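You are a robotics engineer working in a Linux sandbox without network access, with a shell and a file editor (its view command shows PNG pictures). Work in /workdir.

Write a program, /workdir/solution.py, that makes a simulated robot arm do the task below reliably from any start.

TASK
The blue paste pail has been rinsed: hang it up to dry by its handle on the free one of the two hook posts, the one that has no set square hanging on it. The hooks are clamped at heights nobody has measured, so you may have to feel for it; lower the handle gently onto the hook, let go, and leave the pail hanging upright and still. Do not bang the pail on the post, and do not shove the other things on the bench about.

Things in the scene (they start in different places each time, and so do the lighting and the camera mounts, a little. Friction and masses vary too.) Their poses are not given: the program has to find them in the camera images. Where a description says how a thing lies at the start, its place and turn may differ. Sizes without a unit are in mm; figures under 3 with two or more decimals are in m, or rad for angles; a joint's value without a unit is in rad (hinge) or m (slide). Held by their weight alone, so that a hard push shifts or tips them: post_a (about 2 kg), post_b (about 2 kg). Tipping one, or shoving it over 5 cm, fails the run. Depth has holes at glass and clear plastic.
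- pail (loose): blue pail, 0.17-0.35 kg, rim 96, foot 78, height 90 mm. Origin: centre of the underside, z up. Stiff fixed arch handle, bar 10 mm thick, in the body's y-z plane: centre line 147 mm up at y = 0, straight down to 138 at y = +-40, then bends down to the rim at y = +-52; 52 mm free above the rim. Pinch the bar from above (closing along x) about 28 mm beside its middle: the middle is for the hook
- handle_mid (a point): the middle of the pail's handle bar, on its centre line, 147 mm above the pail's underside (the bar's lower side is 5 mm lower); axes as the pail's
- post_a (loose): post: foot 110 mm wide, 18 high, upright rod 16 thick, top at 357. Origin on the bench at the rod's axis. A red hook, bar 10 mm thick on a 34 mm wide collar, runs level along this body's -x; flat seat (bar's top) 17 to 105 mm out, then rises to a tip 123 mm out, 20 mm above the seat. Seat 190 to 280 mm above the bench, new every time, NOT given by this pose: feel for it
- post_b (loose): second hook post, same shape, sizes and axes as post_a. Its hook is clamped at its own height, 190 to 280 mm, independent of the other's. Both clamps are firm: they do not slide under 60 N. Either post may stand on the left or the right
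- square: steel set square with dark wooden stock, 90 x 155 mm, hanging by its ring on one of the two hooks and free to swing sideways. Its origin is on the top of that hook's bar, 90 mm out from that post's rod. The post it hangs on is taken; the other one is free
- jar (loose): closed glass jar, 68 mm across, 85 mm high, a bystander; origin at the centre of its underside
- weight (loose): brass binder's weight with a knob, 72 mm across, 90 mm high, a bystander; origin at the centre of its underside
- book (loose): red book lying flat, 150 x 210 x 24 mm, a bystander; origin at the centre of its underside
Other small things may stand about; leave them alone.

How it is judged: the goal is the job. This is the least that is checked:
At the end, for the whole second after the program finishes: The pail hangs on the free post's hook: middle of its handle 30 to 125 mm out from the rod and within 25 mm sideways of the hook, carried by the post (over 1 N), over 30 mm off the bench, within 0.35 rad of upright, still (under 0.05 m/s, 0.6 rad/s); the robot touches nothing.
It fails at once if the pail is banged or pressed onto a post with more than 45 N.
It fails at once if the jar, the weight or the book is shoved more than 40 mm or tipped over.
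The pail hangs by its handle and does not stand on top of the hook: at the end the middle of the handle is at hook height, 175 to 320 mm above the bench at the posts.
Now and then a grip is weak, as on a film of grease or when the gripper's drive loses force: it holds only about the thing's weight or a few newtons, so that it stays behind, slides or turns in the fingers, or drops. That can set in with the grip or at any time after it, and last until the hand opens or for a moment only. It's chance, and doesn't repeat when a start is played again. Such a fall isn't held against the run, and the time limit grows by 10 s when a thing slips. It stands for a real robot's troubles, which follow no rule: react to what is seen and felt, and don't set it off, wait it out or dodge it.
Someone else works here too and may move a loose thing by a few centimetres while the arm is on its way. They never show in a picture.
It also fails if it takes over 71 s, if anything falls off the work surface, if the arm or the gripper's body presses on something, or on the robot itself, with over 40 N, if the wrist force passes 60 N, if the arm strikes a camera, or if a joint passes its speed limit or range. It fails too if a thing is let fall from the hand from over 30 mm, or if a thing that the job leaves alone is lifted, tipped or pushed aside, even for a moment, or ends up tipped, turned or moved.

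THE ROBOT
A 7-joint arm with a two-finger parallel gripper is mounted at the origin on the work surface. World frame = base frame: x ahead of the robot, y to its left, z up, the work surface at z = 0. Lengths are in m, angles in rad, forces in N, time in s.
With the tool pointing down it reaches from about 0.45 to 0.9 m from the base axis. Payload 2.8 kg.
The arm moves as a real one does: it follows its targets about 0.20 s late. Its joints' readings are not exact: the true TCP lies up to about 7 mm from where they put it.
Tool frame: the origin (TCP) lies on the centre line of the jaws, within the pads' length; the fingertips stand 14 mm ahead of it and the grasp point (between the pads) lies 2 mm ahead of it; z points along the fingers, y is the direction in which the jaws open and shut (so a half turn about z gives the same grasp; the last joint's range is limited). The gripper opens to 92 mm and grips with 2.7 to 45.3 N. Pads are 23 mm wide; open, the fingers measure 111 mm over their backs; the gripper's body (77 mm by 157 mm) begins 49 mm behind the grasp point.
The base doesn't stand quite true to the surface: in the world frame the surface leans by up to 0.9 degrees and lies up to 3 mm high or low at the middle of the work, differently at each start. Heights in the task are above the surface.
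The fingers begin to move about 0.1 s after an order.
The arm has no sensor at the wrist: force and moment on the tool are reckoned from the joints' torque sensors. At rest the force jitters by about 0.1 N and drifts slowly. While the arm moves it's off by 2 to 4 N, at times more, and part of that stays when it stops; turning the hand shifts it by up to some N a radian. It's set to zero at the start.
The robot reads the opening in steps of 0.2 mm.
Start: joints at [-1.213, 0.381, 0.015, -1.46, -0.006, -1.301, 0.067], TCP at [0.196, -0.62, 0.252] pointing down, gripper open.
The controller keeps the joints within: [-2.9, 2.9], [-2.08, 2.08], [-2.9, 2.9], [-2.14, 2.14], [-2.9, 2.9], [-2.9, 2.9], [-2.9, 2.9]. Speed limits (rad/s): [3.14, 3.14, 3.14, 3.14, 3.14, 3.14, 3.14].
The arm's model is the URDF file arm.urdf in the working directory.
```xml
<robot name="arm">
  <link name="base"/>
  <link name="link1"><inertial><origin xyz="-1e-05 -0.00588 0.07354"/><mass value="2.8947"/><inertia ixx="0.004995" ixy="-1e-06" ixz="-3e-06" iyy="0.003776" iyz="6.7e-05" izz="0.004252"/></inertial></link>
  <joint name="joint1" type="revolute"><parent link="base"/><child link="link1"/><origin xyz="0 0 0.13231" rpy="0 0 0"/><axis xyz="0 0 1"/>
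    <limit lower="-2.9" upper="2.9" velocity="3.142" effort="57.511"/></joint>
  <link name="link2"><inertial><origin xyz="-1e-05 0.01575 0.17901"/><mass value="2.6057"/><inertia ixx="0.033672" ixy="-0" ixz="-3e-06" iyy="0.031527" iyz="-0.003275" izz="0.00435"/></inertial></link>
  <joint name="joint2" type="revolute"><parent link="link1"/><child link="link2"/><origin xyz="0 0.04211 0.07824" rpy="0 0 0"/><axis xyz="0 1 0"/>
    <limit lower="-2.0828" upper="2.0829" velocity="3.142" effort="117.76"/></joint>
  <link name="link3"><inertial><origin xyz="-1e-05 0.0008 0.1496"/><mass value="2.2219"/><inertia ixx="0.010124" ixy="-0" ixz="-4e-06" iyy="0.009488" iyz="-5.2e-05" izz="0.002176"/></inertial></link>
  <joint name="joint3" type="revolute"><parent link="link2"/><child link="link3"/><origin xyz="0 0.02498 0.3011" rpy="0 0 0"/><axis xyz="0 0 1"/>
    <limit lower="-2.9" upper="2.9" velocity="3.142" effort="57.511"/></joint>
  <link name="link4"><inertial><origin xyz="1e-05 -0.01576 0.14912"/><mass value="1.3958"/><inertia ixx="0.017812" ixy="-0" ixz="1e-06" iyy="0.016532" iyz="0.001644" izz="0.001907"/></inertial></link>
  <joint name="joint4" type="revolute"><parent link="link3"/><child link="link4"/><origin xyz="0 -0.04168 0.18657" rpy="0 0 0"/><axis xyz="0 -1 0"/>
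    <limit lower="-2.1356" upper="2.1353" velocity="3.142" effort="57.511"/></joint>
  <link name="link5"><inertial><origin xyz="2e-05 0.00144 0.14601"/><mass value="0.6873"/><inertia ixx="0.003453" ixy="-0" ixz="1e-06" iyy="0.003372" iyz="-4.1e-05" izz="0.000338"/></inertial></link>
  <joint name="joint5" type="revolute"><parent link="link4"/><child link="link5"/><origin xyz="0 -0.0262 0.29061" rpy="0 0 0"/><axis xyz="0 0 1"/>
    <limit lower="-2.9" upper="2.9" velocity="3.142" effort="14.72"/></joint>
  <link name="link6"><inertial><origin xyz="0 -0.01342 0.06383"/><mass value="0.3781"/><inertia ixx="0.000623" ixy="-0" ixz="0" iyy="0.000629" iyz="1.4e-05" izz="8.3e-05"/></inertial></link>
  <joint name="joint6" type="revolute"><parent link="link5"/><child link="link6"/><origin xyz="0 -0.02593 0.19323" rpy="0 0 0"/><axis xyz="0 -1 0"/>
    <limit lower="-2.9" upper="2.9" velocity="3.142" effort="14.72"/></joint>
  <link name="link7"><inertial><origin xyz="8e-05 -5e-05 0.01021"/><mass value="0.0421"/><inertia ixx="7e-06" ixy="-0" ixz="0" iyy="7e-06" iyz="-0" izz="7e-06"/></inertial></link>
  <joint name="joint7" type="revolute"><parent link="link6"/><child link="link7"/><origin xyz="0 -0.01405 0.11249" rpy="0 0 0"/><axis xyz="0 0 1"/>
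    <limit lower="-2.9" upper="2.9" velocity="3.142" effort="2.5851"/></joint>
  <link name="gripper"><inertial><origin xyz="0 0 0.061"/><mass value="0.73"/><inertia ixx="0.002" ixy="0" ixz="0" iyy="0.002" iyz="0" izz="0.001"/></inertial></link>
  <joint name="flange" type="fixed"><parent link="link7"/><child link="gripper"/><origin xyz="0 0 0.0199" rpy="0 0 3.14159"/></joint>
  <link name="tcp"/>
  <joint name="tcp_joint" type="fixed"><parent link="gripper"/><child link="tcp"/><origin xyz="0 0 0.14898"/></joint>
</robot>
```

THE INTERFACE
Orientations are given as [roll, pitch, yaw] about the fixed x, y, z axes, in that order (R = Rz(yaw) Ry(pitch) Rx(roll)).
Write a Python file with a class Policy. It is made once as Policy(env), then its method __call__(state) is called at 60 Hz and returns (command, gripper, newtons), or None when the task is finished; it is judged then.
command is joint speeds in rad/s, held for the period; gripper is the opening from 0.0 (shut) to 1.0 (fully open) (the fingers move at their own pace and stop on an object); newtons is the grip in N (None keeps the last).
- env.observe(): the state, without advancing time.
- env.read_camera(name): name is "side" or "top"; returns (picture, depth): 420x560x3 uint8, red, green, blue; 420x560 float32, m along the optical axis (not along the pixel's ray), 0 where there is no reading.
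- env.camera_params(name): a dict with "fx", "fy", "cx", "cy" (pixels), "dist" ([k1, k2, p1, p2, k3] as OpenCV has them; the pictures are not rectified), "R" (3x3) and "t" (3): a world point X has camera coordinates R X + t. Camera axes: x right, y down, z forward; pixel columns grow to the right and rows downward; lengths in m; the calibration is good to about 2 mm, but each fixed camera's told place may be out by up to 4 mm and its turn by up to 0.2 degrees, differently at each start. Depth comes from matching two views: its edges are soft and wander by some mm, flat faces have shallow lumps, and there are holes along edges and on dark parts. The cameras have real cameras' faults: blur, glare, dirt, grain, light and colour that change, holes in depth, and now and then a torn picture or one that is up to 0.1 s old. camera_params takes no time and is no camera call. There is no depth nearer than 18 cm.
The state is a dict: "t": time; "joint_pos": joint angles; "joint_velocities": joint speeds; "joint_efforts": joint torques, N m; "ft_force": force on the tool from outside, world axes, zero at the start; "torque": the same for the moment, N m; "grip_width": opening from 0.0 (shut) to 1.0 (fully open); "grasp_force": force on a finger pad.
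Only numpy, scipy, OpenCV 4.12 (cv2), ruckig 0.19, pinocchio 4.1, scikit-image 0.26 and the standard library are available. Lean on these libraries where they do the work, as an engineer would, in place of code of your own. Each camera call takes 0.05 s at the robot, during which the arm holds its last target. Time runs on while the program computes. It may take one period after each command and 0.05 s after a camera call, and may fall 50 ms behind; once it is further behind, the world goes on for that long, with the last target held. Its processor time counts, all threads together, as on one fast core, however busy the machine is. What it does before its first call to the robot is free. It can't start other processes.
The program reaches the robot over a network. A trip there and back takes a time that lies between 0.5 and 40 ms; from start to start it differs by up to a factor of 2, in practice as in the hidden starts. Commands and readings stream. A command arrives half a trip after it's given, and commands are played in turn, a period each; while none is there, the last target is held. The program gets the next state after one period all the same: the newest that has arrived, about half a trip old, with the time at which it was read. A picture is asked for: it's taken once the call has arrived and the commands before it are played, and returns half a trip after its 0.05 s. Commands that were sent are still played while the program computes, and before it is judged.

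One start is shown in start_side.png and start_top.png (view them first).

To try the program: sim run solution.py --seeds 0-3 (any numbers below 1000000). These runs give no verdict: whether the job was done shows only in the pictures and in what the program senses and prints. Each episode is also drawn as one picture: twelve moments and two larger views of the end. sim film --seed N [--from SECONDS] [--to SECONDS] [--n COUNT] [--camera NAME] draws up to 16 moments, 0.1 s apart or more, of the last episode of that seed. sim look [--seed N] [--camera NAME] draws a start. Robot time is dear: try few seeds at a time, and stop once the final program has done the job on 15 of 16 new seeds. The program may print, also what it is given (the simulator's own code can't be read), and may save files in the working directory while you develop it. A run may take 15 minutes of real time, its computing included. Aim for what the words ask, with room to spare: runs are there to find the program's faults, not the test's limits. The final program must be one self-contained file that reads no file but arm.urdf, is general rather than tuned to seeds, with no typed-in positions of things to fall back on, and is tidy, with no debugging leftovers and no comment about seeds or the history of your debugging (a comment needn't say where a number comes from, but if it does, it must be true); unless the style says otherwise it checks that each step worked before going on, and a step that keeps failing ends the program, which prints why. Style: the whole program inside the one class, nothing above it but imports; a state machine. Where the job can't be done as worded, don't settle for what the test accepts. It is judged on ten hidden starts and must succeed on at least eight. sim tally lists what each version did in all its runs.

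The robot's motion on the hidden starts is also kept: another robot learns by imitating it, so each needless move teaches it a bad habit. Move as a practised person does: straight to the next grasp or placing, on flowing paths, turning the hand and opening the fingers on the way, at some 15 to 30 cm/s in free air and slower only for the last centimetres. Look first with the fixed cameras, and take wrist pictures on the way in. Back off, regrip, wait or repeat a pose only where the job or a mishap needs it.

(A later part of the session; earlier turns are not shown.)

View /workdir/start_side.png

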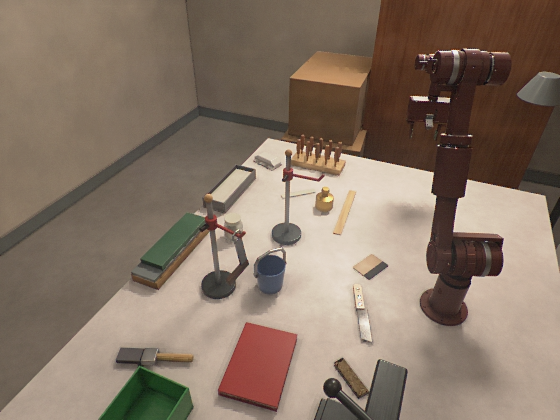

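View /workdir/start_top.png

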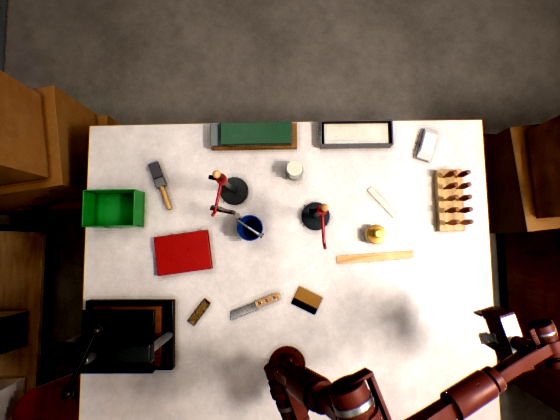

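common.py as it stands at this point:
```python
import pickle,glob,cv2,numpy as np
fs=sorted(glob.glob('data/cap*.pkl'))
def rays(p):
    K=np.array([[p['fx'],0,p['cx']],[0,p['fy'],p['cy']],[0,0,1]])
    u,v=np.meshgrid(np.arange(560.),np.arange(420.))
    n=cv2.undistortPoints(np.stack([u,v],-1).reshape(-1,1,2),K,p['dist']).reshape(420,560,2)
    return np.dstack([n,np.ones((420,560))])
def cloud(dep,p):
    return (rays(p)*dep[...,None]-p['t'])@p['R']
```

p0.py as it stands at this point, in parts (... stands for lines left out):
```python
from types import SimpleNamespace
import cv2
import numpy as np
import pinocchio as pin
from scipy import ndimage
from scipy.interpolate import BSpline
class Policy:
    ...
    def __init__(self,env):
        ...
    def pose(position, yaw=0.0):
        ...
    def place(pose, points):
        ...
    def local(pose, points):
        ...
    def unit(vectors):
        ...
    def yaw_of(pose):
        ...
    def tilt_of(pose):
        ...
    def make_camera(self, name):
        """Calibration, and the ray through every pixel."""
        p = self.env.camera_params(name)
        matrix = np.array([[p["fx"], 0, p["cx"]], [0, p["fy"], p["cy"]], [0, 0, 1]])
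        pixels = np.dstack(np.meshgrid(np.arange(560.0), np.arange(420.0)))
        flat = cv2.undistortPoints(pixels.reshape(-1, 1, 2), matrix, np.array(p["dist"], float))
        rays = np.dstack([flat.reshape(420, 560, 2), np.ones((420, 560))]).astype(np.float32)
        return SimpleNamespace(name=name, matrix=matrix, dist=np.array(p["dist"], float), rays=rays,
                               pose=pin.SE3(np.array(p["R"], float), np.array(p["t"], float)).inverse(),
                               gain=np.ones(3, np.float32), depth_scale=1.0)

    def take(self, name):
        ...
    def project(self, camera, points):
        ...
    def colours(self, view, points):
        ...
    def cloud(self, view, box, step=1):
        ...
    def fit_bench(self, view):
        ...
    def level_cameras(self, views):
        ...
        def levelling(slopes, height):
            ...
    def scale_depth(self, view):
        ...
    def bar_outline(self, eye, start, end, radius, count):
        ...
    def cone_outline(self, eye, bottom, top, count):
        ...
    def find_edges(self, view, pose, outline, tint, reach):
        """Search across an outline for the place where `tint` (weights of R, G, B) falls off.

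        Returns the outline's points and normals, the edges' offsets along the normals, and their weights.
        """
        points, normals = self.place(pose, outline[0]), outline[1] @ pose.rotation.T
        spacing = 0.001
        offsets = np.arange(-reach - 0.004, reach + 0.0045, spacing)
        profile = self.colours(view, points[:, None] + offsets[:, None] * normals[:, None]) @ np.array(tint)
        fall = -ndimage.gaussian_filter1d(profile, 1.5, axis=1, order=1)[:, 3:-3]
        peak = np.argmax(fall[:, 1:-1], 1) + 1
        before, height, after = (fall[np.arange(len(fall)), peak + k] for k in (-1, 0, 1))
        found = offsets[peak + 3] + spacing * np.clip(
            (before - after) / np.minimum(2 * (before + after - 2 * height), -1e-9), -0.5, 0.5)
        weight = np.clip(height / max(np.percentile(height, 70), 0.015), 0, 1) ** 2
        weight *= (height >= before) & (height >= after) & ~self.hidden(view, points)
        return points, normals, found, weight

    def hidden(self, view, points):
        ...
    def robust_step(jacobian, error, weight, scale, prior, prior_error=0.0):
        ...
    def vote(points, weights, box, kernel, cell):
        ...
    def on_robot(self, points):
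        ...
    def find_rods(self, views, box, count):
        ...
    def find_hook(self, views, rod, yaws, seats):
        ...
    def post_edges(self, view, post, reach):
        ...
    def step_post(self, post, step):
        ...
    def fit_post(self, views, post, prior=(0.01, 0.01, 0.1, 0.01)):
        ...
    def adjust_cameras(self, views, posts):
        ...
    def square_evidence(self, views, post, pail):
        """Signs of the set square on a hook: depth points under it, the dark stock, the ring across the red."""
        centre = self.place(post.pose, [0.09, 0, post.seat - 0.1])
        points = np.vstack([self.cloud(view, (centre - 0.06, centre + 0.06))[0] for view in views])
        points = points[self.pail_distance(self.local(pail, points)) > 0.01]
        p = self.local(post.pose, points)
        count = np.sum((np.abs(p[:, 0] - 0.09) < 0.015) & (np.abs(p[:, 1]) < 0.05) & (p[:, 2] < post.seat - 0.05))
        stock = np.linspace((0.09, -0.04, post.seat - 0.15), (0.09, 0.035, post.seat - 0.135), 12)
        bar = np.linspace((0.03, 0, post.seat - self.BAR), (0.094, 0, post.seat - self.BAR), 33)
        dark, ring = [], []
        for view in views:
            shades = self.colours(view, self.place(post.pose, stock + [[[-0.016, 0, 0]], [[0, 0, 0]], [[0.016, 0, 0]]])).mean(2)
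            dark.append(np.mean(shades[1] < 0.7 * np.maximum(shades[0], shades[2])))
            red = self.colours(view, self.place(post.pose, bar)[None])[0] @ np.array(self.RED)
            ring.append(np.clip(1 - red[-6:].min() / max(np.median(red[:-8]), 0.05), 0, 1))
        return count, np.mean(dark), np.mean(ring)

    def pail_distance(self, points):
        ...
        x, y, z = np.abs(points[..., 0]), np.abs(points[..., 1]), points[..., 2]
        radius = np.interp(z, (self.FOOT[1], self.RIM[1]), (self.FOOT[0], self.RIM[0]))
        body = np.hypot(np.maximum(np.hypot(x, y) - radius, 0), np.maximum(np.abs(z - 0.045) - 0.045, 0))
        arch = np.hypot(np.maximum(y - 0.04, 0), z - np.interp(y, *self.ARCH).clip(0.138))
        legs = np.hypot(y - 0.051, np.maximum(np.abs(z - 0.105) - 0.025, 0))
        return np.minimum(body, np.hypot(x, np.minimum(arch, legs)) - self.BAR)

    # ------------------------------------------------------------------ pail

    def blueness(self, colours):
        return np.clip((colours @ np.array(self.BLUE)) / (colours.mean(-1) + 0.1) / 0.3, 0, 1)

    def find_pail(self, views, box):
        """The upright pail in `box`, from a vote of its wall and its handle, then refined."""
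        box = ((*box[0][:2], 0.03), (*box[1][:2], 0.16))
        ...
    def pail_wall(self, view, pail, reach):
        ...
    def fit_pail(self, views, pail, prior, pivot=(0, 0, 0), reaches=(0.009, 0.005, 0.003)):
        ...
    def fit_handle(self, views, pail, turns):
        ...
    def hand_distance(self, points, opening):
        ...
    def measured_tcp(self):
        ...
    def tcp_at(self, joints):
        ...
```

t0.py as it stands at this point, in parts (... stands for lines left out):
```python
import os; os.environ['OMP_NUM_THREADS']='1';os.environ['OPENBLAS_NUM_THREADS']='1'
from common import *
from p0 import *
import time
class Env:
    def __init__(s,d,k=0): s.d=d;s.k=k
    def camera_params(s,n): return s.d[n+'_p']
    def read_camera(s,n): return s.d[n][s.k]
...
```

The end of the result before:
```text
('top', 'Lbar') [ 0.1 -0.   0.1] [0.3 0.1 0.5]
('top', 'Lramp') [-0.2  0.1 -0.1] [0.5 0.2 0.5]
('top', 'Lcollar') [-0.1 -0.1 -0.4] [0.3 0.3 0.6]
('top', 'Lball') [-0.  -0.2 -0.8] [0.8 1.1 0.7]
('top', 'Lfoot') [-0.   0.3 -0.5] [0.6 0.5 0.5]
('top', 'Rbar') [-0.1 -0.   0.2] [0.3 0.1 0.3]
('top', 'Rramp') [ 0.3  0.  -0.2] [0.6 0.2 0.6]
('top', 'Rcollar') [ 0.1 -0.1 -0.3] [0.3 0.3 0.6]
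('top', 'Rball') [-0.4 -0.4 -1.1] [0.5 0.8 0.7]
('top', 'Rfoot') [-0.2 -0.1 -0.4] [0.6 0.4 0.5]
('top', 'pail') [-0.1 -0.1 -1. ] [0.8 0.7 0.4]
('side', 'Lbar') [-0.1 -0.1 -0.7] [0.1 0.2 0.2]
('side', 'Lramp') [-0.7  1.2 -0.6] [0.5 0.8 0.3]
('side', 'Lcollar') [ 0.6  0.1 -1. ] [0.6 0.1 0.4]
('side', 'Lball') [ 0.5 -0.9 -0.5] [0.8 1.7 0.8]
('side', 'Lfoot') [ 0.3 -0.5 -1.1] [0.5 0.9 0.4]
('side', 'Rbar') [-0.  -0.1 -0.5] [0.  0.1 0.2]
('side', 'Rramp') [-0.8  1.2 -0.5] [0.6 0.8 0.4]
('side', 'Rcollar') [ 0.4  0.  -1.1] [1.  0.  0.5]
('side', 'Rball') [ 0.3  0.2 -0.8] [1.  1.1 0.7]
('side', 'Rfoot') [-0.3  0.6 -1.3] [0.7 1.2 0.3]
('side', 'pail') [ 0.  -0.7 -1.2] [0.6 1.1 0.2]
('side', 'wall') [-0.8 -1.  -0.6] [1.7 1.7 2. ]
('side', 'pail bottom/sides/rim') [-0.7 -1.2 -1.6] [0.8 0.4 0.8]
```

```bash
cd /workdir; cat > t2.py <<'E'
exec(open('t0.py').read().split("tiles=")[0])
acc=0
for i,f in enumerate(fs):
    d=pickle.load(open(f,'rb'));p=Policy(Env(d));p.state=d['state']
    V=[p.take(n) for n in ('top','side')];p.level_cameras(V)
    rods=p.find_rods(V,p.WORK,2)
    posts=[p.fit_post(V,p.find_hook(V,r,np.arange(-np.pi,np.pi,.05),np.arange(.18,.29,.004)))[0] for r in rods]
    posts=p.adjust_cameras(V,posts);pail,sup=p.find_pail(V,p.WORK)
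    q=min(posts,key=lambda q:p.square_evidence(V,q,pail)[0])
    x,z=np.meshgrid(np.arange(.08,.14,.0001),np.arange(.04,-.02,-.0001))
    acc=acc+p.colours(V[1],p.place(q.pose,np.dstack([x,0*x,z+q.seat])))
im=np.clip(acc/24*255,0,255).astype(np.uint8)[...,::-1].copy();im[::100]=0;im[:,::100]=0
cv2.imwrite('v.png',im)
E
python t2.py
cat > const.txt <<'E'
    """Hangs the pail on the free hook.

    A state machine: each state is a generator method that yields once per control period and
    returns the next state. Poses are in the bench frame, the world frame levelled to the bench top.
    A post's frame has its x axis along the hook, from the rod to the tip.
    """

    DT = 1 / 60
    TIME_LIMIT = 68.0
    MAX_TRIES = 4

    # Sizes, m.
    BAR = 0.005                                         # radius of the hook and of the handle
    FOOT, RIM = (0.039, 0.0), (0.048, 0.09)             # the pail's (radius, height)
    ARCH = ((0.0, 0.04, 0.052), (0.147, 0.138, 0.09))   # the handle's centre line: y, z
    BALL, BALL_CENTRE = 0.012, np.array([0.0, 0.0, 0.345])  # the knob on a post's rod
    OPENING = 0.092
    WORK = ((0.25, -0.55, 0.0), (0.9, 0.55, 0.4))       # the part of the bench that is searched
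    MIDDLE = np.array([0.55, 0.0, 0.0])

    # Weights of red, green and blue that make a part stand out from its background.
    RED, TAN, BLUE = (1.0, -0.7, -0.3), (1.0, 0.0, -1.0), (-0.5, -0.5, 1.0)
    DARK, DARK_BLUE = (-0.33, -0.33, -0.33), (-0.7, -0.5, 0.7)
    BLEED = 0.0008          # the bright bench makes outlines look this much smaller

    PINCH = 0.029           # where the handle is held, beside its middle
    WIDE, AJAR = 0.064, 0.036   # finger openings for picking up and for letting go
    FIRM, LIGHT = 40.0, 2.7     # grips, N
    HANG_OUT = 0.088        # the handle's final distance from the rod
    THREAD_LIFT = 0.033     # height above the hanging pose at which the hook is central between rim and handle
    UP = np.array([0.0, 0.0, 1.0])

    def __init__(self, env):
        self.env = env
        self.model = pin.buildModelFromUrdf("arm.urdf")
        self.data = self.model.createData()
        self.tcp_frame = self.model.getFrameId("tcp")
        self.cameras = {name: self.make_camera(name) for name in ("top", "side")}
        self.base = pin.SE3.Identity()
        self.state = self.joints = self.target = self.path = None
        self.clock, self.pace = 0.0, 1.0
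        self.opening, self.newtons = self.OPENING, self.FIRM
        self.forces = deque(maxlen=120)
        self.free = self.taken = self.pail = self.grip = self.clutter = None
        self.tries = Counter()
        self.running = self.survey()

    def __call__(self, state):
        self.state = state
        self.forces.append(np.array(state["ft_force"]))
        if self.joints is None:
            self.joints = np.array(state["joint_pos"], float)
        while True:
            try:
                next(self.running)
                break
            except StopIteration as end:
                if end.value is None:
                    return None
                self.enter(end.value)
        return self.joint_speeds(), self.opening / self.OPENING, self.newtons

    def enter(self, state):
        self.running = state()

    def retry(self, problem, state):
        """The state to go to after a problem; the same problem too often ends the program."""
        self.tries[problem] += 1
        if self.tries[problem] >= self.MAX_TRIES:
            print(f"Giving up: {problem}, {self.MAX_TRIES} times.")
            return None
        print(f"{self.state['t']:.1f} s: {problem}")
        return state

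E
cat > states.txt <<'E'
    # ------------------------------------------------------------------ states

    def survey(self):
        """Find the bench, the posts, the set square and the pail."""
        yield
        views = [self.take("top"), self.take("side")]
        self.cameras_as_told()
        self.level_cameras(views)
        rods = self.find_rods(views, self.WORK, 2)
        if len(rods) < 2:
            return self.retry("cannot see two posts", self.survey)
        posts = [self.find_hook(views, rod, np.arange(-np.pi, np.pi, 0.06), np.arange(0.184, 0.29, 0.005)) for rod in rods]
        posts, supports = zip(*[self.fit_post(views, post) for post in posts])
        if min(supports) < 0.45:
            return self.retry("cannot make out the hooks", self.survey)
        posts = self.adjust_cameras(views, posts)
        self.pail, support = self.find_pail(views, self.WORK)
        if support < 0.35:
            return self.retry("cannot see the pail", self.survey)
        signs = [self.square_evidence(views, post, self.pail) for post in posts]
        if abs(signs[0] - signs[1]) < 0.25:
            return self.retry("cannot tell which hook is free", self.survey)
        self.free, self.taken = posts[np.argmin(signs)], posts[np.argmax(signs)]
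        self.clutter = self.find_clutter(views)
        self.target = self.tcp_at(self.joints)
        return self.approach

    def approach(self):
        """Bring the open fingers round the handle, making sure on the way that the pail is still there."""
        self.grip = self.choose_grip()
        self.opening, self.newtons = self.WIDE, self.FIRM
        self.start(self.plan_approach())
        looks = [0.045]
        while self.moving() or not self.arrived():
            if self.bumped(12.0):
                yield from self.back_off(0.05)
                return self.retry("touched something on the way to the pail", self.locate)
            if looks and self.remaining() < looks[0]:
                looks.pop(0)
                if not self.pail_is_at([self.take("side")], self.pail, 0.005):
                    yield from self.brake()
                    return self.retry("the pail has moved", self.locate)
            yield
        return self.grasp

    def locate(self):
        """Find the pail, standing on the bench, and the posts again."""
        views = [self.take("top"), self.take("side")]
        self.track_posts(views)
        pail, support = self.find_pail(views, self.WORK)
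        if support < 0.3:
            yield from self.wait(0.3)
            return self.retry("cannot see the pail standing", self.locate)
        self.pail = pail
        return self.approach

    def grasp(self):
        """Close on the handle, and look at the posts meanwhile."""
        self.opening = 0.0
        yield
        views = [self.take("top"), self.take("side")]
        self.track_posts(views)
        deadline = self.state["t"] + 2.0
        while self.state["t"] < deadline and not (self.width() < 0.014 and self.state["grasp_force"] > 0.7 * self.FIRM):
            yield
        if not 0.007 < self.width() < 0.014:
            self.opening = self.WIDE
            yield from self.wait(0.5)
            yield from self.back_off(0.05)
            return self.retry("missed the handle", self.locate)
        self.grip.hand = self.grip.pail.inverse() * self.measured_tcp()
        return self.carry

    def carry(self):
        """Take the pail to the gate in front of the hook's tip."""
        self.start(self.plan_carry())
        while self.moving():
            if self.dropped():
                return self.recover
            yield
        return self.thread

    def thread(self):
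        """Pass the handle over the hook's tip and lower it until the hook takes the weight."""
        view = self.take("side")
        self.start(self.plan_thread())
        while self.moving():
            if self.dropped():
                return self.recover
            if self.remaining() < 0.022 and self.lifted_by(3.0):
                break
            yield
        self.halt()
        return self.release

    def release(self):
        """Ease the grip, so that the pail settles between the pads, then open."""
        yield from self.wait(0.6)
        self.newtons = self.LIGHT
        yield from self.wait(0.6)
        self.opening = self.AJAR
        while self.width() < self.AJAR - 0.008:
            yield
        return self.withdraw

    def withdraw(self):
        yield from self.back_off(0.09)
        return self.verify

    def verify(self):
        yield from self.wait(0.1)
        return None

    def recover(self):
        yield from self.brake()
        self.opening = self.WIDE
        yield from self.wait(1.0)
        return self.retry("dropped the pail", self.locate)

    # ------------------------------------------------------------------ senses

    def width(self):
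        return self.state["grip_width"] * self.OPENING

    def dropped(self):
        return self.width() < 0.005

    def force_change(self, periods):
        """The force now, less what it was a while ago: the reading's offset changes only slowly."""
        history = np.array(self.forces)
        return history[-2:].mean(0) - history[-periods - 10:][:10].mean(0)

    def bumped(self, newtons):
        return np.linalg.norm(self.force_change(15)) > newtons

    def lifted_by(self, newtons):
        return self.force_change(15)[2] > newtons

    def pail_is_at(self, views, pail, tolerance):
        seen, support = self.fit_pail(views, pail, (0.02, 0.02, 1e-5, 1e-5, 1e-5))
        return support > 0.35 and np.linalg.norm(seen.translation - pail.translation) < tolerance

    def track_posts(self, views):
        pass

    # ------------------------------------------------------------------ planning

    def hand_on_pail(self, side, lean):
        """The TCP in the pail's frame, pinching on `side` (+-1) of the handle's middle.

        The hand leans outward, which keeps its long body clear of the rod when the handle is on the hook.
        """
        y = side * self.PINCH
        fingers = np.array([0.0, -side * np.sin(lean), -np.cos(lean)])
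        jaws = np.array([-1.0, 0.0, 0.0])
        return pin.SE3(np.c_[np.cross(jaws, fingers), jaws, fingers],
                       np.array([0.0, y, np.interp(abs(y), *self.ARCH)]) - 0.002 * fingers)

    def pail_on_hook(self, out, lift):
        """The pail's pose with its handle `out` from the free post's rod and `lift` above where it hangs."""
        return self.free.pose * self.pose([out, 0, self.free.seat + self.BAR - self.ARCH[1][0] + lift], np.pi)

    def obstacles(self, with_free=True):
        """Balls (x, y, z, radius) that cover the posts, the set square and the other things."""
        balls = [self.clutter]
        for post in (self.taken, self.free)[:1 + with_free]:
            level = post.seat - self.BAR
            bars = [((0, 0, 0.03), (0, 0, 0.345), 0.012), ((0, 0, level), (0, -0.04, level), 0.017),
                    ((0.02, 0, level), (0.105, 0, level), 0.006), ((0.114, 0, level + 0.01), (0.123, 0, level + 0.022), 0.006)]
            if post is self.taken:
                bars += [((0.09, 0, level), (0.09, 0.025, level - 0.125), 0.014),
                         ((0.09, 0.035, level - 0.128), (0.09, -0.04, level - 0.145), 0.012)]
            for a, b, radius in bars:
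                line = np.linspace(a, b, 2 + int(np.linalg.norm(np.subtract(a, b)) / 0.02))
                balls.append(np.c_[self.place(post.pose, line), np.full(len(line), radius)])
        return np.vstack(balls)

    def clearance(self, positions, rotations, balls, hand=None):
        """Room round the hand at each of its poses, and round the pail if it is held as `hand` says."""
        near = ((balls[:, :3] > positions.min(0) - [0.26, 0.26, 0.24 if hand else 0.09])
                & (balls[:, :3] < positions.max(0) + [0.26, 0.26, 0.5])).all(1)
        points = (balls[near, :3] - positions[:, None]) @ rotations
        distance = self.hand_distance(points, 2 * self.BAR if hand else self.WIDE)
        if hand:
            distance = np.minimum(distance, self.pail_distance(self.place(hand, points)))
        return (distance - balls[near, 3]).min(1, initial=1.0)

    def spare_reach(self, positions, rotations):
        """How much nearer the shoulder the wrist could come before the elbow is folded to its limit."""
        return np.linalg.norm(positions - 0.281 * rotations[:, :, 2] - 0.21 * self.UP, axis=1) - 0.475

    def choose_grip(self):
        """The side and lean that leave the most room, both at the pail and at the hook."""
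        yaw = self.yaw_of(self.pail)
        turn = (yaw - self.yaw_of(self.pail_on_hook(0, 0)) + np.pi / 2) % np.pi - np.pi / 2
        pail = self.pose(self.pail.translation, self.yaw_of(self.pail_on_hook(0, 0)) + turn)
        balls, others = self.obstacles(), self.obstacles(with_free=False)
        grips = []
        for side, (lean, lean_cost), (gate, gate_cost) in product(
                (-1, 1), ((0.42, 0.0), (0.3, 0.006), (0.55, 0.008)), ((0.19, 0.0), (0.17, 0.004), (0.15, 0.01))):
            hand = self.hand_on_pail(side, lean)
            poses = [pail * hand, self.pose(0.04 * self.UP) * pail * hand,
                     self.pail_on_hook(gate, self.THREAD_LIFT) * hand, self.pail_on_hook(self.HANG_OUT, 0) * hand]
            positions, rotations = np.array([p.translation for p in poses]), np.array([p.rotation for p in poses])
            margins = np.r_[self.clearance(positions[:2], rotations[:2], balls),
                            self.clearance(positions[2:], rotations[2:], others, hand),
                            self.spare_reach(positions, rotations) + 0.015]
            # On the far side of the handle the hand does not hide the pail and the hook from the side camera.
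            hides = self.local(pail, self.cameras["side"].pose.translation)[1] * side > 0
            cost = np.sum(np.maximum(0.035 - margins, 0) ** 2) / 0.02 + lean_cost + gate_cost + 0.005 * hides
            grips.append(SimpleNamespace(pail=pail, hand=hand, gate=gate, cost=cost))
        return min(grips, key=lambda grip: grip.cost)

    def curve(self, controls, rotation, turning=(0.0, 0.85), count=80):
        """Poses along a spline from the present target; the hand turns to `rotation` over the span `turning`."""
        controls = np.vstack([self.target.translation, *controls])
        degree = min(3, len(controls) - 1)
        knots = np.r_[np.zeros(degree), np.linspace(0, 1, len(controls) - degree + 1), np.ones(degree)]
        positions = BSpline(knots, controls, degree)(np.linspace(0, 1, count))
        travel = np.r_[0, np.cumsum(np.linalg.norm(np.diff(positions, axis=0), axis=1) + 1e-9)]
        share = np.clip((travel / travel[-1] - turning[0]) / (turning[1] - turning[0]), 0, 1)
        turns = np.outer(share * share * (3 - 2 * share), pin.log3(rotation @ self.target.rotation.T))
        return SimpleNamespace(positions=positions, travel=travel, turns=turns, start=self.target.rotation.copy(),
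                               rotations=Rotation.from_rotvec(turns).as_matrix() @ self.target.rotation)

    def best_curve(self, options, rotation, turning, hand=None):
        """Of the control polygons in `options`, the one that best trades length for room."""
        balls = self.obstacles()
        curves = [(self.curve(controls, rotation, turning, 28), controls) for controls in options]
        best, lowest = None, np.inf
        for curve, controls in sorted(curves, key=lambda pair: pair[0].travel[-1]):
            if curve.travel[-1] > lowest:
                break
            room = self.clearance(curve.positions, curve.rotations, balls, hand)
            wanted = np.minimum(room[0] + 0.15 * curve.travel, room[-1] + 0.15 * (curve.travel[-1] - curve.travel))
            cramped = np.max(1 - room / np.clip(wanted, 0.008, 0.05)).clip(0)
            folded = np.max(-self.spare_reach(curve.positions, curve.rotations)).clip(0)
            cost = curve.travel[-1] + 0.6 * cramped ** 2 + 6 * folded
            if cost < lowest:
                best, lowest = controls, cost
        return self.curve(best, rotation, turning)

    def plan_approach(self):
        goal = self.grip.pail * self.grip.hand
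        here, end = self.target.translation, goal.translation
        scale = np.clip(np.linalg.norm(end - here) / 0.3, 0.3, 1)
        inward = -self.unit(end * [1, 1, 0])
        sideways = self.unit(-goal.rotation[:, 2] * [1, 1, 0])
        options = []
        for slant, rise, pull in product((0.0, 0.45, 1.0), (0.0, 0.07, 0.15, 0.25), (-0.06, 0.0, 0.08)):
            down = self.unit(self.UP + slant * sideways)
            over = end + max(0.12 * scale, 0.05) * down + scale * 0.6 * (rise * self.UP + max(pull, 0) * inward)
            options.append([(here + over) / 2 + scale * (rise * self.UP + pull * inward), over, end + 0.04 * down, end])
        curve = self.best_curve(options, goal.rotation, (0.0, 0.85))
        return self.timed(curve, ((0.01, 0.05), (0.05, 0.09), (0.13, 0.28)))

    def plan_carry(self):
        goal = self.pail_on_hook(self.grip.gate, self.THREAD_LIFT) * self.grip.hand
        here, end = self.target.translation, goal.translation
        out = self.free.pose.rotation[:, 0]
        options = []
        for lift, back, run in product((0.04, 0.09, 0.15), (-0.04, 0.0, 0.05, 0.1, 0.16), (0.015, 0.04)):
            lifted = here + lift * self.UP + max(back, 0) * 0.6 * out
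            entry = end + run * out
            options.append([here + 0.025 * self.UP, lifted, (lifted + entry) / 2 + back * out, entry, end])
        curve = self.best_curve(options, goal.rotation, (0.08, 0.92), self.grip.hand)
        return self.timed(curve, ((0.0, 0.05), (0.08, 0.22)), end_speed=0.05)

    def plan_thread(self):
        stations = [(0.13, self.THREAD_LIFT), (0.11, self.THREAD_LIFT), (self.HANG_OUT, self.THREAD_LIFT),
                    (self.HANG_OUT, 0.015), (self.HANG_OUT, -0.012)]
        poses = [self.pail_on_hook(*station) * self.grip.hand for station in stations]
        curve = self.curve([p.translation for p in poses], poses[0].rotation, (0.0, 0.3))
        return self.timed(curve, ((0.02, 0.012), (0.03, 0.04), (0.05, 0.07)), start_speed=0.05)

    def timed(self, curve, limits, start_speed=0.0, end_speed=0.0, acceleration=0.5):
        """Give a curve its times; `limits` are pairs of (distance still to go, top speed)."""
        steps = np.diff(curve.travel)
        speeds = np.interp(curve.travel[-1] - curve.travel, *zip(*limits))
        headings = self.unit(np.diff(curve.positions, axis=0))
        bend = np.linalg.norm(np.diff(headings, axis=0), axis=1) / steps[1:] + 1e-9
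        speeds[1:-1] = np.minimum(speeds[1:-1], np.sqrt(1.5 * acceleration / bend))
        speeds[1:] = np.minimum(speeds[1:], 1.0 * steps / (np.linalg.norm(np.diff(curve.turns, axis=0), axis=1) + 1e-12))
        speeds[0], speeds[-1] = start_speed, end_speed
        for i, step in enumerate(steps):
            speeds[i + 1] = min(speeds[i + 1], np.sqrt(speeds[i] ** 2 + 2 * acceleration * step))
        for i, step in reversed(list(enumerate(steps))):
            speeds[i] = min(speeds[i], np.sqrt(speeds[i + 1] ** 2 + 2 * acceleration * step))
        times = np.r_[0, np.cumsum(2 * steps / (speeds[1:] + speeds[:-1]))]
        return SimpleNamespace(duration=times[-1], length=curve.travel[-1], start=curve.start,
                               travel=CubicHermiteSpline(times, curve.travel, speeds),
                               at=CubicSpline(curve.travel, np.c_[curve.positions, curve.turns]))

    # ------------------------------------------------------------------ motion

    def start(self, path):
        self.path, self.clock, self.pace = path, 0.0, 1.0

    def moving(self):
        return self.path is not None and self.clock < self.path.duration

    def remaining(self):
        return self.path.length - self.path.travel(self.clock)

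    def arrived(self):
        return np.abs(self.state["joint_velocities"]).max() < 0.06

    def halt(self):
        self.path = None

    def brake(self):
        for self.pace in np.linspace(1, 0, 10):
            yield
        self.halt()

    def wait(self, seconds):
        for _ in range(round(seconds / self.DT)):
            yield

    def back_off(self, distance):
        """Draw the hand back along its fingers."""
        end = self.target.translation - distance * self.target.rotation[:, 2]
        self.start(self.timed(self.curve([end], self.target.rotation), ((0.0, 0.18),)))
        while self.moving():
            yield

    def joint_speeds(self):
        """Advance along the path by one period and give the joint speeds that follow it."""
        if self.moving():
            self.clock = min(self.clock + self.pace * self.DT, self.path.duration)
            point = self.path.at(self.path.travel(self.clock))
            self.target = pin.SE3(pin.exp3(point[3:]) @ self.path.start, point[:3])
        if self.target is None:
            return np.zeros(7)
        goal = self.base.inverse() * self.target
        jacobian = pin.computeFrameJacobian(self.model, self.data, self.joints, self.tcp_frame, pin.LOCAL_WORLD_ALIGNED)
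        tcp = pin.updateFramePlacement(self.model, self.data, self.tcp_frame)
        error = np.r_[goal.translation - tcp.translation, pin.log3(goal.rotation @ tcp.rotation.T)]
        # Position comes before orientation, and what freedom is left keeps the elbow upright.
        weights = np.array([1, 1, 1, 0.1, 0.1, 0.1])
        posture = np.diag([1, 1, 3, 1, 1, 1, 1]) * 0.003
        drift = -0.01 * self.joints * (np.arange(7) == 2) * self.moving()
        low = np.maximum(self.model.lowerPositionLimit + 0.025 - self.joints, -2.0 * self.DT)
        high = np.minimum(self.model.upperPositionLimit - 0.025 - self.joints, 2.0 * self.DT)
        step = lsq_linear(np.r_[jacobian * weights[:, None], posture], np.r_[error * weights, posture @ drift],
                          (low, high), method="bvls").x
        self.joints = self.joints + step
        return step / self.DT

E
python - <<'E'
s=open('percep.txt').read()
s=s.replace("""        return count, np.mean(dark), np.mean(ring)""","""        return np.mean([min(count / 120, 1), np.mean(dark), np.mean(ring)])""")
s=s.replace("found = offsets[peak + 3] + spacing","found = self.BLEED + offsets[peak + 3] + spacing")
s=s.replace("""        return SimpleNamespace(name=name, matrix=matrix, dist=np.array(p["dist"], float), rays=rays,
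                               pose=pin.SE3(np.array(p["R"], float), np.array(p["t"], float)).inverse(),
                               gain=np.ones(3, np.float32), depth_scale=1.0)
""","""        return SimpleNamespace(matrix=matrix, dist=np.array(p["dist"], float), rays=rays, name=name,
                               told=pin.SE3(np.array(p["R"], float), np.array(p["t"], float)).inverse())

    def cameras_as_told(self):
        for camera in self.cameras.values():
            camera.pose, camera.gain, camera.depth_scale = camera.told.copy(), np.ones(3), 1.0
""")
s=s.replace("""    # ------------------------------------------------------------------ pail
""",'''    def find_clutter(self, views):
        """Balls that cover whatever else stands on the bench."""
        box = ((0.15, -0.75, 0.015), (0.9, 0.6, 0.2))
        solid = [SimpleNamespace(camera=view.camera, picture=view.picture, depth=view.depth * (
            cv2.morphologyEx(view.depth, cv2.MORPH_GRADIENT, np.ones((3, 3))) < 0.03)) for view in views]
        points = np.vstack([self.cloud(view, box)[0] for view in solid])
        cells, counts = np.unique(np.round(points / 0.02).astype(int) @ [10 ** 6, 10 ** 3, 1] + 500000, return_counts=True)
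        cells = cells[counts >= 4]
        points = np.c_[cells // 10 ** 6, cells // 10 ** 3 % 10 ** 3 - 500, cells % 10 ** 3] * 0.02
        known = self.on_robot(points) | (self.pail_distance(self.local(self.pail, points)) < 0.022)
        for post in (self.free, self.taken):
            p = self.local(post.pose, points)
            known |= (np.hypot(p[:, 0], p[:, 1]) < 0.07) | (p[:, 2] > 0.11) & (np.hypot(p[:, 0] - 0.06, p[:, 1]) < 0.1)
        p = self.local(self.taken.pose, points)
        known |= (np.abs(p[:, 0] - 0.09) < 0.025) & (np.abs(p[:, 1]) < 0.06)
        return np.c_[points[~known], np.full(np.sum(~known), 0.008)]

    # ------------------------------------------------------------------ pail
''')
open('percep.txt','w').write(s)
E
cat > head.txt <<'E'
from collections import Counter, deque
from itertools import product
from types import SimpleNamespace

import cv2
import numpy as np
import pinocchio as pin
from scipy import ndimage
from scipy.interpolate import BSpline, CubicHermiteSpline, CubicSpline
from scipy.optimize import lsq_linear
from scipy.spatial.transform import Rotation


class Policy:
E
cat head.txt const.txt states.txt percep.txt > solution.py
cat > t3.py <<'E'
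import os; os.environ['OMP_NUM_THREADS']='1';os.environ['OPENBLAS_NUM_THREADS']='1'
from common import *
from solution import *
import time,sys
cv2.setNumThreads(1)
class Env:
    def __init__(s,d,k=0): s.d=d;s.k=k
    def camera_params(s,n): return s.d[n+'_p']
    def read_camera(s,n): return s.d[n][s.k]
np.set_printoptions(precision=1,suppress=True,linewidth=200)
T=[]
for i,f in enumerate(fs):
    d=pickle.load(open(f,'rb'));p=Policy(Env(d));p.state=d['state'];p.joints=p.state['joint_pos'].copy()
    t0=time.time()
    for _ in p.survey():pass
    t1=time.time();p.grip=p.choose_grip();s=f'{i:2d} survey {t1-t0:.2f} grip {time.time()-t1:.2f} clutter {len(p.clutter)} side {np.sign(p.grip.hand.translation[1]):+.0f} lean {np.arccos(-p.grip.hand.rotation[2,2]):.2f} gate {p.grip.gate} c{p.grip.cost:.3f}'
    im=np.full((450,480,3),255,np.uint8);px=lambda P:(int(200-P[1]*430),int(400-P[0]*430))
    for b in p.obstacles(): cv2.circle(im,px(b),int(b[3]*430),(0,0,255) if b[2]>.11 else (200-int(b[2]*1500),)*3,-1)
    cv2.circle(im,px(p.pail.translation),21,(255,0,0),1)
    for plan,hand,col in ((p.plan_approach,None,(0,160,0)),(p.plan_carry,p.grip.hand,(255,0,0)),(p.plan_thread,p.grip.hand,(0,0,0))):
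        t1=time.time();p.start(plan());t1=time.time()-t1;P=[];R=[];Q=[];E=[];V=[]
        while p.moving():
            V.append(p.joint_speeds());tcp=p.tcp_at(p.joints);P.append(tcp.translation.copy());R.append(tcp.rotation.copy());Q.append(p.joints);E.append(np.linalg.norm(pin.log3(tcp.rotation.T@p.target.rotation)))
            cv2.circle(im,px(P[-1]),1,col,-1);cv2.circle(im,(px(P[-1])[0],int(490-P[-1][2]*430)),1,col,-1)
        P,R,Q=map(np.array,(P,R,Q))
        s+=f' | {t1*1e3:.0f}ms {p.path.duration:.1f}s clr {p.clearance(P,R,p.obstacles(),hand).min()*1e3:.0f} q4 {Q[:,3].min():.2f} q7 {abs(Q[:,6]).max():.1f} e{max(E):.2f} v{np.abs(V).max():.1f}'
    print(s);cv2.putText(im,str(i),(5,20),0,.7,(0,0,0));T.append(im)
cv2.imwrite('v.png' if len(sys.argv)>1 else 'v2.png',np.vstack([np.hstack(T[k:k+6]) for k in range(0,24,6)]))
E
python t3.py
```

View /workdir/v.png

View /workdir/v2.png

```text
 0 survey 0.19 grip 0.01 clutter 628 side +1 lean 0.30 gate 0.19 c0.021 | 12ms 3.6s clr 67 q4 -2.11 q7 1.6 e0.00 v0.9 | 8ms 1.3s clr 31 q4 -2.11 q7 1.6 e0.00 v0.5 | 1ms 4.0s clr -11 q4 -1.97 q7 1.6 e0.00 v0.2
 1 survey 0.14 grip 0.01 clutter 609 side -1 lean 0.42 gate 0.19 c0.000 | 7ms 3.4s clr 53 q4 -1.99 q7 1.1 e0.00 v0.6 | 6ms 1.9s clr 31 q4 -1.99 q7 1.8 e0.00 v0.6 | 1ms 4.0s clr -11 q4 -1.84 q7 1.8 e0.00 v0.2
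 2 survey 0.13 grip 0.01 clutter 606 side -1 lean 0.42 gate 0.19 c0.000 | 6ms 3.9s clr 59 q4 -1.96 q7 1.1 e0.00 v0.5 | 6ms 1.7s clr 31 q4 -1.93 q7 2.1 e0.00 v1.3 | 1ms 4.0s clr -11 q4 -1.81 q7 2.1 e0.00 v0.1
 3 survey 0.13 grip 0.01 clutter 618 side -1 lean 0.30 gate 0.19 c0.019 | 10ms 3.7s clr 35 q4 -1.91 q7 1.2 e0.00 v0.6 | 10ms 2.1s clr 31 q4 -1.85 q7 1.2 e0.00 v0.6 | 1ms 4.0s clr -11 q4 -1.70 q7 0.7 e0.00 v0.1
 4 survey 0.17 grip 0.01 clutter 587 side -1 lean 0.42 gate 0.19 c0.010 | 7ms 3.2s clr 25 q4 -1.73 q7 0.4 e0.00 v0.5 | 27ms 2.9s clr 25 q4 -2.00 q7 1.9 e0.00 v0.9 | 1ms 4.0s clr -11 q4 -1.88 q7 1.9 e0.00 v0.2
 5 survey 0.16 grip 0.01 clutter 586 side -1 lean 0.42 gate 0.19 c0.000 | 8ms 3.8s clr 65 q4 -1.76 q7 0.6 e0.00 v0.5 | 6ms 2.1s clr 31 q4 -1.83 q7 1.9 e0.00 v1.3 | 1ms 4.0s clr -11 q4 -1.80 q7 1.9 e0.00 v0.2
 6 survey 0.13 grip 0.01 clutter 605 side -1 lean 0.42 gate 0.19 c0.000 | 6ms 3.1s clr 70 q4 -1.88 q7 1.1 e0.00 v0.7 | 5ms 1.4s clr 31 q4 -1.91 q7 1.2 e0.00 v0.4 | 1ms 4.0s clr -11 q4 -1.89 q7 1.3 e0.00 v0.2
 7 survey 0.13 grip 0.01 clutter 600 side -1 lean 0.30 gate 0.19 c0.006 | 9ms 3.3s clr 37 q4 -1.97 q7 0.8 e0.00 v0.5 | 10ms 1.7s clr 31 q4 -1.97 q7 1.1 e0.00 v0.5 | 1ms 4.0s clr -11 q4 -1.59 q7 1.2 e0.00 v0.2
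 8 survey 0.13 grip 0.01 clutter 612 side -1 lean 0.42 gate 0.19 c0.000 | 5ms 2.9s clr 126 q4 -1.87 q7 0.7 e0.00 v0.5 | 6ms 3.2s clr 31 q4 -2.04 q7 1.8 e0.00 v0.5 | 1ms 4.0s clr -11 q4 -1.89 q7 1.8 e0.00 v0.2
 9 survey 0.13 grip 0.01 clutter 588 side -1 lean 0.42 gate 0.19 c0.004 | 6ms 4.0s clr 36 q4 -1.85 q7 0.9 e0.00 v0.5 | 24ms 1.6s clr 22 q4 -1.89 q7 1.8 e0.00 v1.2 | 1ms 4.0s clr -11 q4 -1.88 q7 1.8 e0.00 v0.1
10 survey 0.13 grip 0.01 clutter 625 side -1 lean 0.30 gate 0.19 c0.053 | 10ms 3.5s clr 8 q4 -1.90 q7 0.7 e0.00 v0.5 | 9ms 1.5s clr 8 q4 -1.84 q7 0.9 e0.00 v0.6 | 1ms 4.0s clr -11 q4 -1.66 q7 1.0 e0.00 v0.1
11 survey 0.15 grip 0.01 clutter 626 side +1 lean 0.42 gate 0.19 c0.005 | 7ms 3.8s clr 70 q4 -2.11 q7 2.5 e0.02 v2.0 | 41ms 2.9s clr 31 q4 -1.94 q7 2.8 e0.00 v0.5 | 1ms 4.0s clr -11 q4 -1.37 q7 2.8 e0.00 v0.1
12 survey 0.20 grip 0.01 clutter 595 side -1 lean 0.42 gate 0.19 c0.000 | 5ms 2.8s clr 116 q4 -1.99 q7 0.9 e0.00 v0.7 | 9ms 1.5s clr 31 q4 -1.99 q7 1.2 e0.00 v0.4 | 1ms 4.0s clr -11 q4 -1.90 q7 1.2 e0.00 v0.1
13 survey 0.18 grip 0.01 clutter 605 side +1 lean 0.30 gate 0.19 c0.012 | 8ms 3.2s clr 48 q4 -2.11 q7 1.2 e0.00 v0.8 | 12ms 1.5s clr 31 q4 -2.11 q7 1.6 e0.00 v0.8 | 2ms 4.0s clr -11 q4 -1.76 q7 1.6 e0.00 v0.2
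14 survey 0.21 grip 0.01 clutter 622 side -1 lean 0.42 gate 0.19 c0.065 | 34ms 4.0s clr 10 q4 -1.88 q7 1.3 e0.00 v0.7 | 28ms 2.0s clr 10 q4 -1.88 q7 1.3 e0.00 v0.7 | 1ms 4.0s clr -11 q4 -1.64 q7 0.9 e0.00 v0.1
15 survey 0.14 grip 0.01 clutter 630 side +1 lean 0.42 gate 0.19 c0.005 | 6ms 4.2s clr 58 q4 -2.06 q7 2.8 e0.00 v1.5 | 45ms 2.4s clr 31 q4 -1.85 q7 2.9 e0.00 v0.9 | 1ms 4.0s clr -11 q4 -1.12 q7 2.7 e0.00 v0.2
16 survey 0.13 grip 0.01 clutter 619 side +1 lean 0.30 gate 0.19 c0.011 | 6ms 3.3s clr 47 q4 -2.08 q7 0.8 e0.00 v0.6 | 11ms 1.7s clr 31 q4 -2.08 q7 1.7 e0.00 v1.2 | 1ms 4.0s clr -11 q4 -1.70 q7 1.7 e0.00 v0.2
17 survey 0.13 grip 0.01 clutter 629 side +1 lean 0.30 gate 0.15 c0.247 | 23ms 4.3s clr 47 q4 -2.11 q7 1.6 e0.09 v2.0 | 41ms 2.9s clr 4 q4 -2.11 q7 1.7 e0.00 v0.9 | 1ms 3.4s clr -11 q4 -1.71 q7 1.7 e0.00 v0.2
18 survey 0.13 grip 0.01 clutter 610 side -1 lean 0.30 gate 0.19 c0.006 | 8ms 3.5s clr 34 q4 -1.82 q7 0.7 e0.00 v0.5 | 7ms 1.6s clr 31 q4 -1.83 q7 1.5 e0.00 v1.2 | 1ms 4.0s clr -11 q4 -1.79 q7 1.5 e0.00 v0.2
19 survey 0.13 grip 0.01 clutter 609 side +1 lean 0.42 gate 0.19 c0.005 | 7ms 3.9s clr 42 q4 -2.11 q7 1.8 e0.00 v1.6 | 10ms 1.6s clr 31 q4 -2.09 q7 2.0 e0.00 v0.7 | 1ms 4.0s clr -11 q4 -1.72 q7 2.0 e0.00 v0.2
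20 survey 0.13 grip 0.01 clutter 600 side -1 lean 0.30 gate 0.19 c0.018 | 6ms 3.5s clr 55 q4 -2.10 q7 1.6 e0.00 v0.8 | 19ms 2.1s clr 31 q4 -2.10 q7 1.6 e0.00 v0.8 | 1ms 4.0s clr -11 q4 -1.63 q7 1.0 e0.00 v0.2
21 survey 0.17 grip 0.01 clutter 595 side -1 lean 0.42 gate 0.19 c0.003 | 8ms 2.7s clr 108 q4 -2.06 q7 1.1 e0.00 v1.0 | 26ms 2.8s clr 31 q4 -2.06 q7 1.8 e0.00 v0.5 | 1ms 4.0s clr -11 q4 -1.88 q7 1.8 e0.00 v0.2
22 survey 0.17 grip 0.01 clutter 597 side -1 lean 0.42 gate 0.19 c0.000 | 8ms 4.0s clr 51 q4 -1.97 q7 1.1 e0.00 v0.5 | 6ms 1.8s clr 31 q4 -1.94 q7 2.2 e0.00 v1.3 | 1ms 4.0s clr -11 q4 -1.86 q7 2.2 e0.00 v0.1
23 survey 0.17 grip 0.01 clutter 614 side +1 lean 0.55 gate 0.19 c0.025 | 17ms 4.4s clr 28 q4 -2.09 q7 2.4 e0.00 v1.3 | 28ms 1.9s clr 26 q4 -2.11 q7 2.4 e0.00 v0.6 | 1ms 4.0s clr -11 q4 -2.04 q7 1.9 e0.00 v0.2
```

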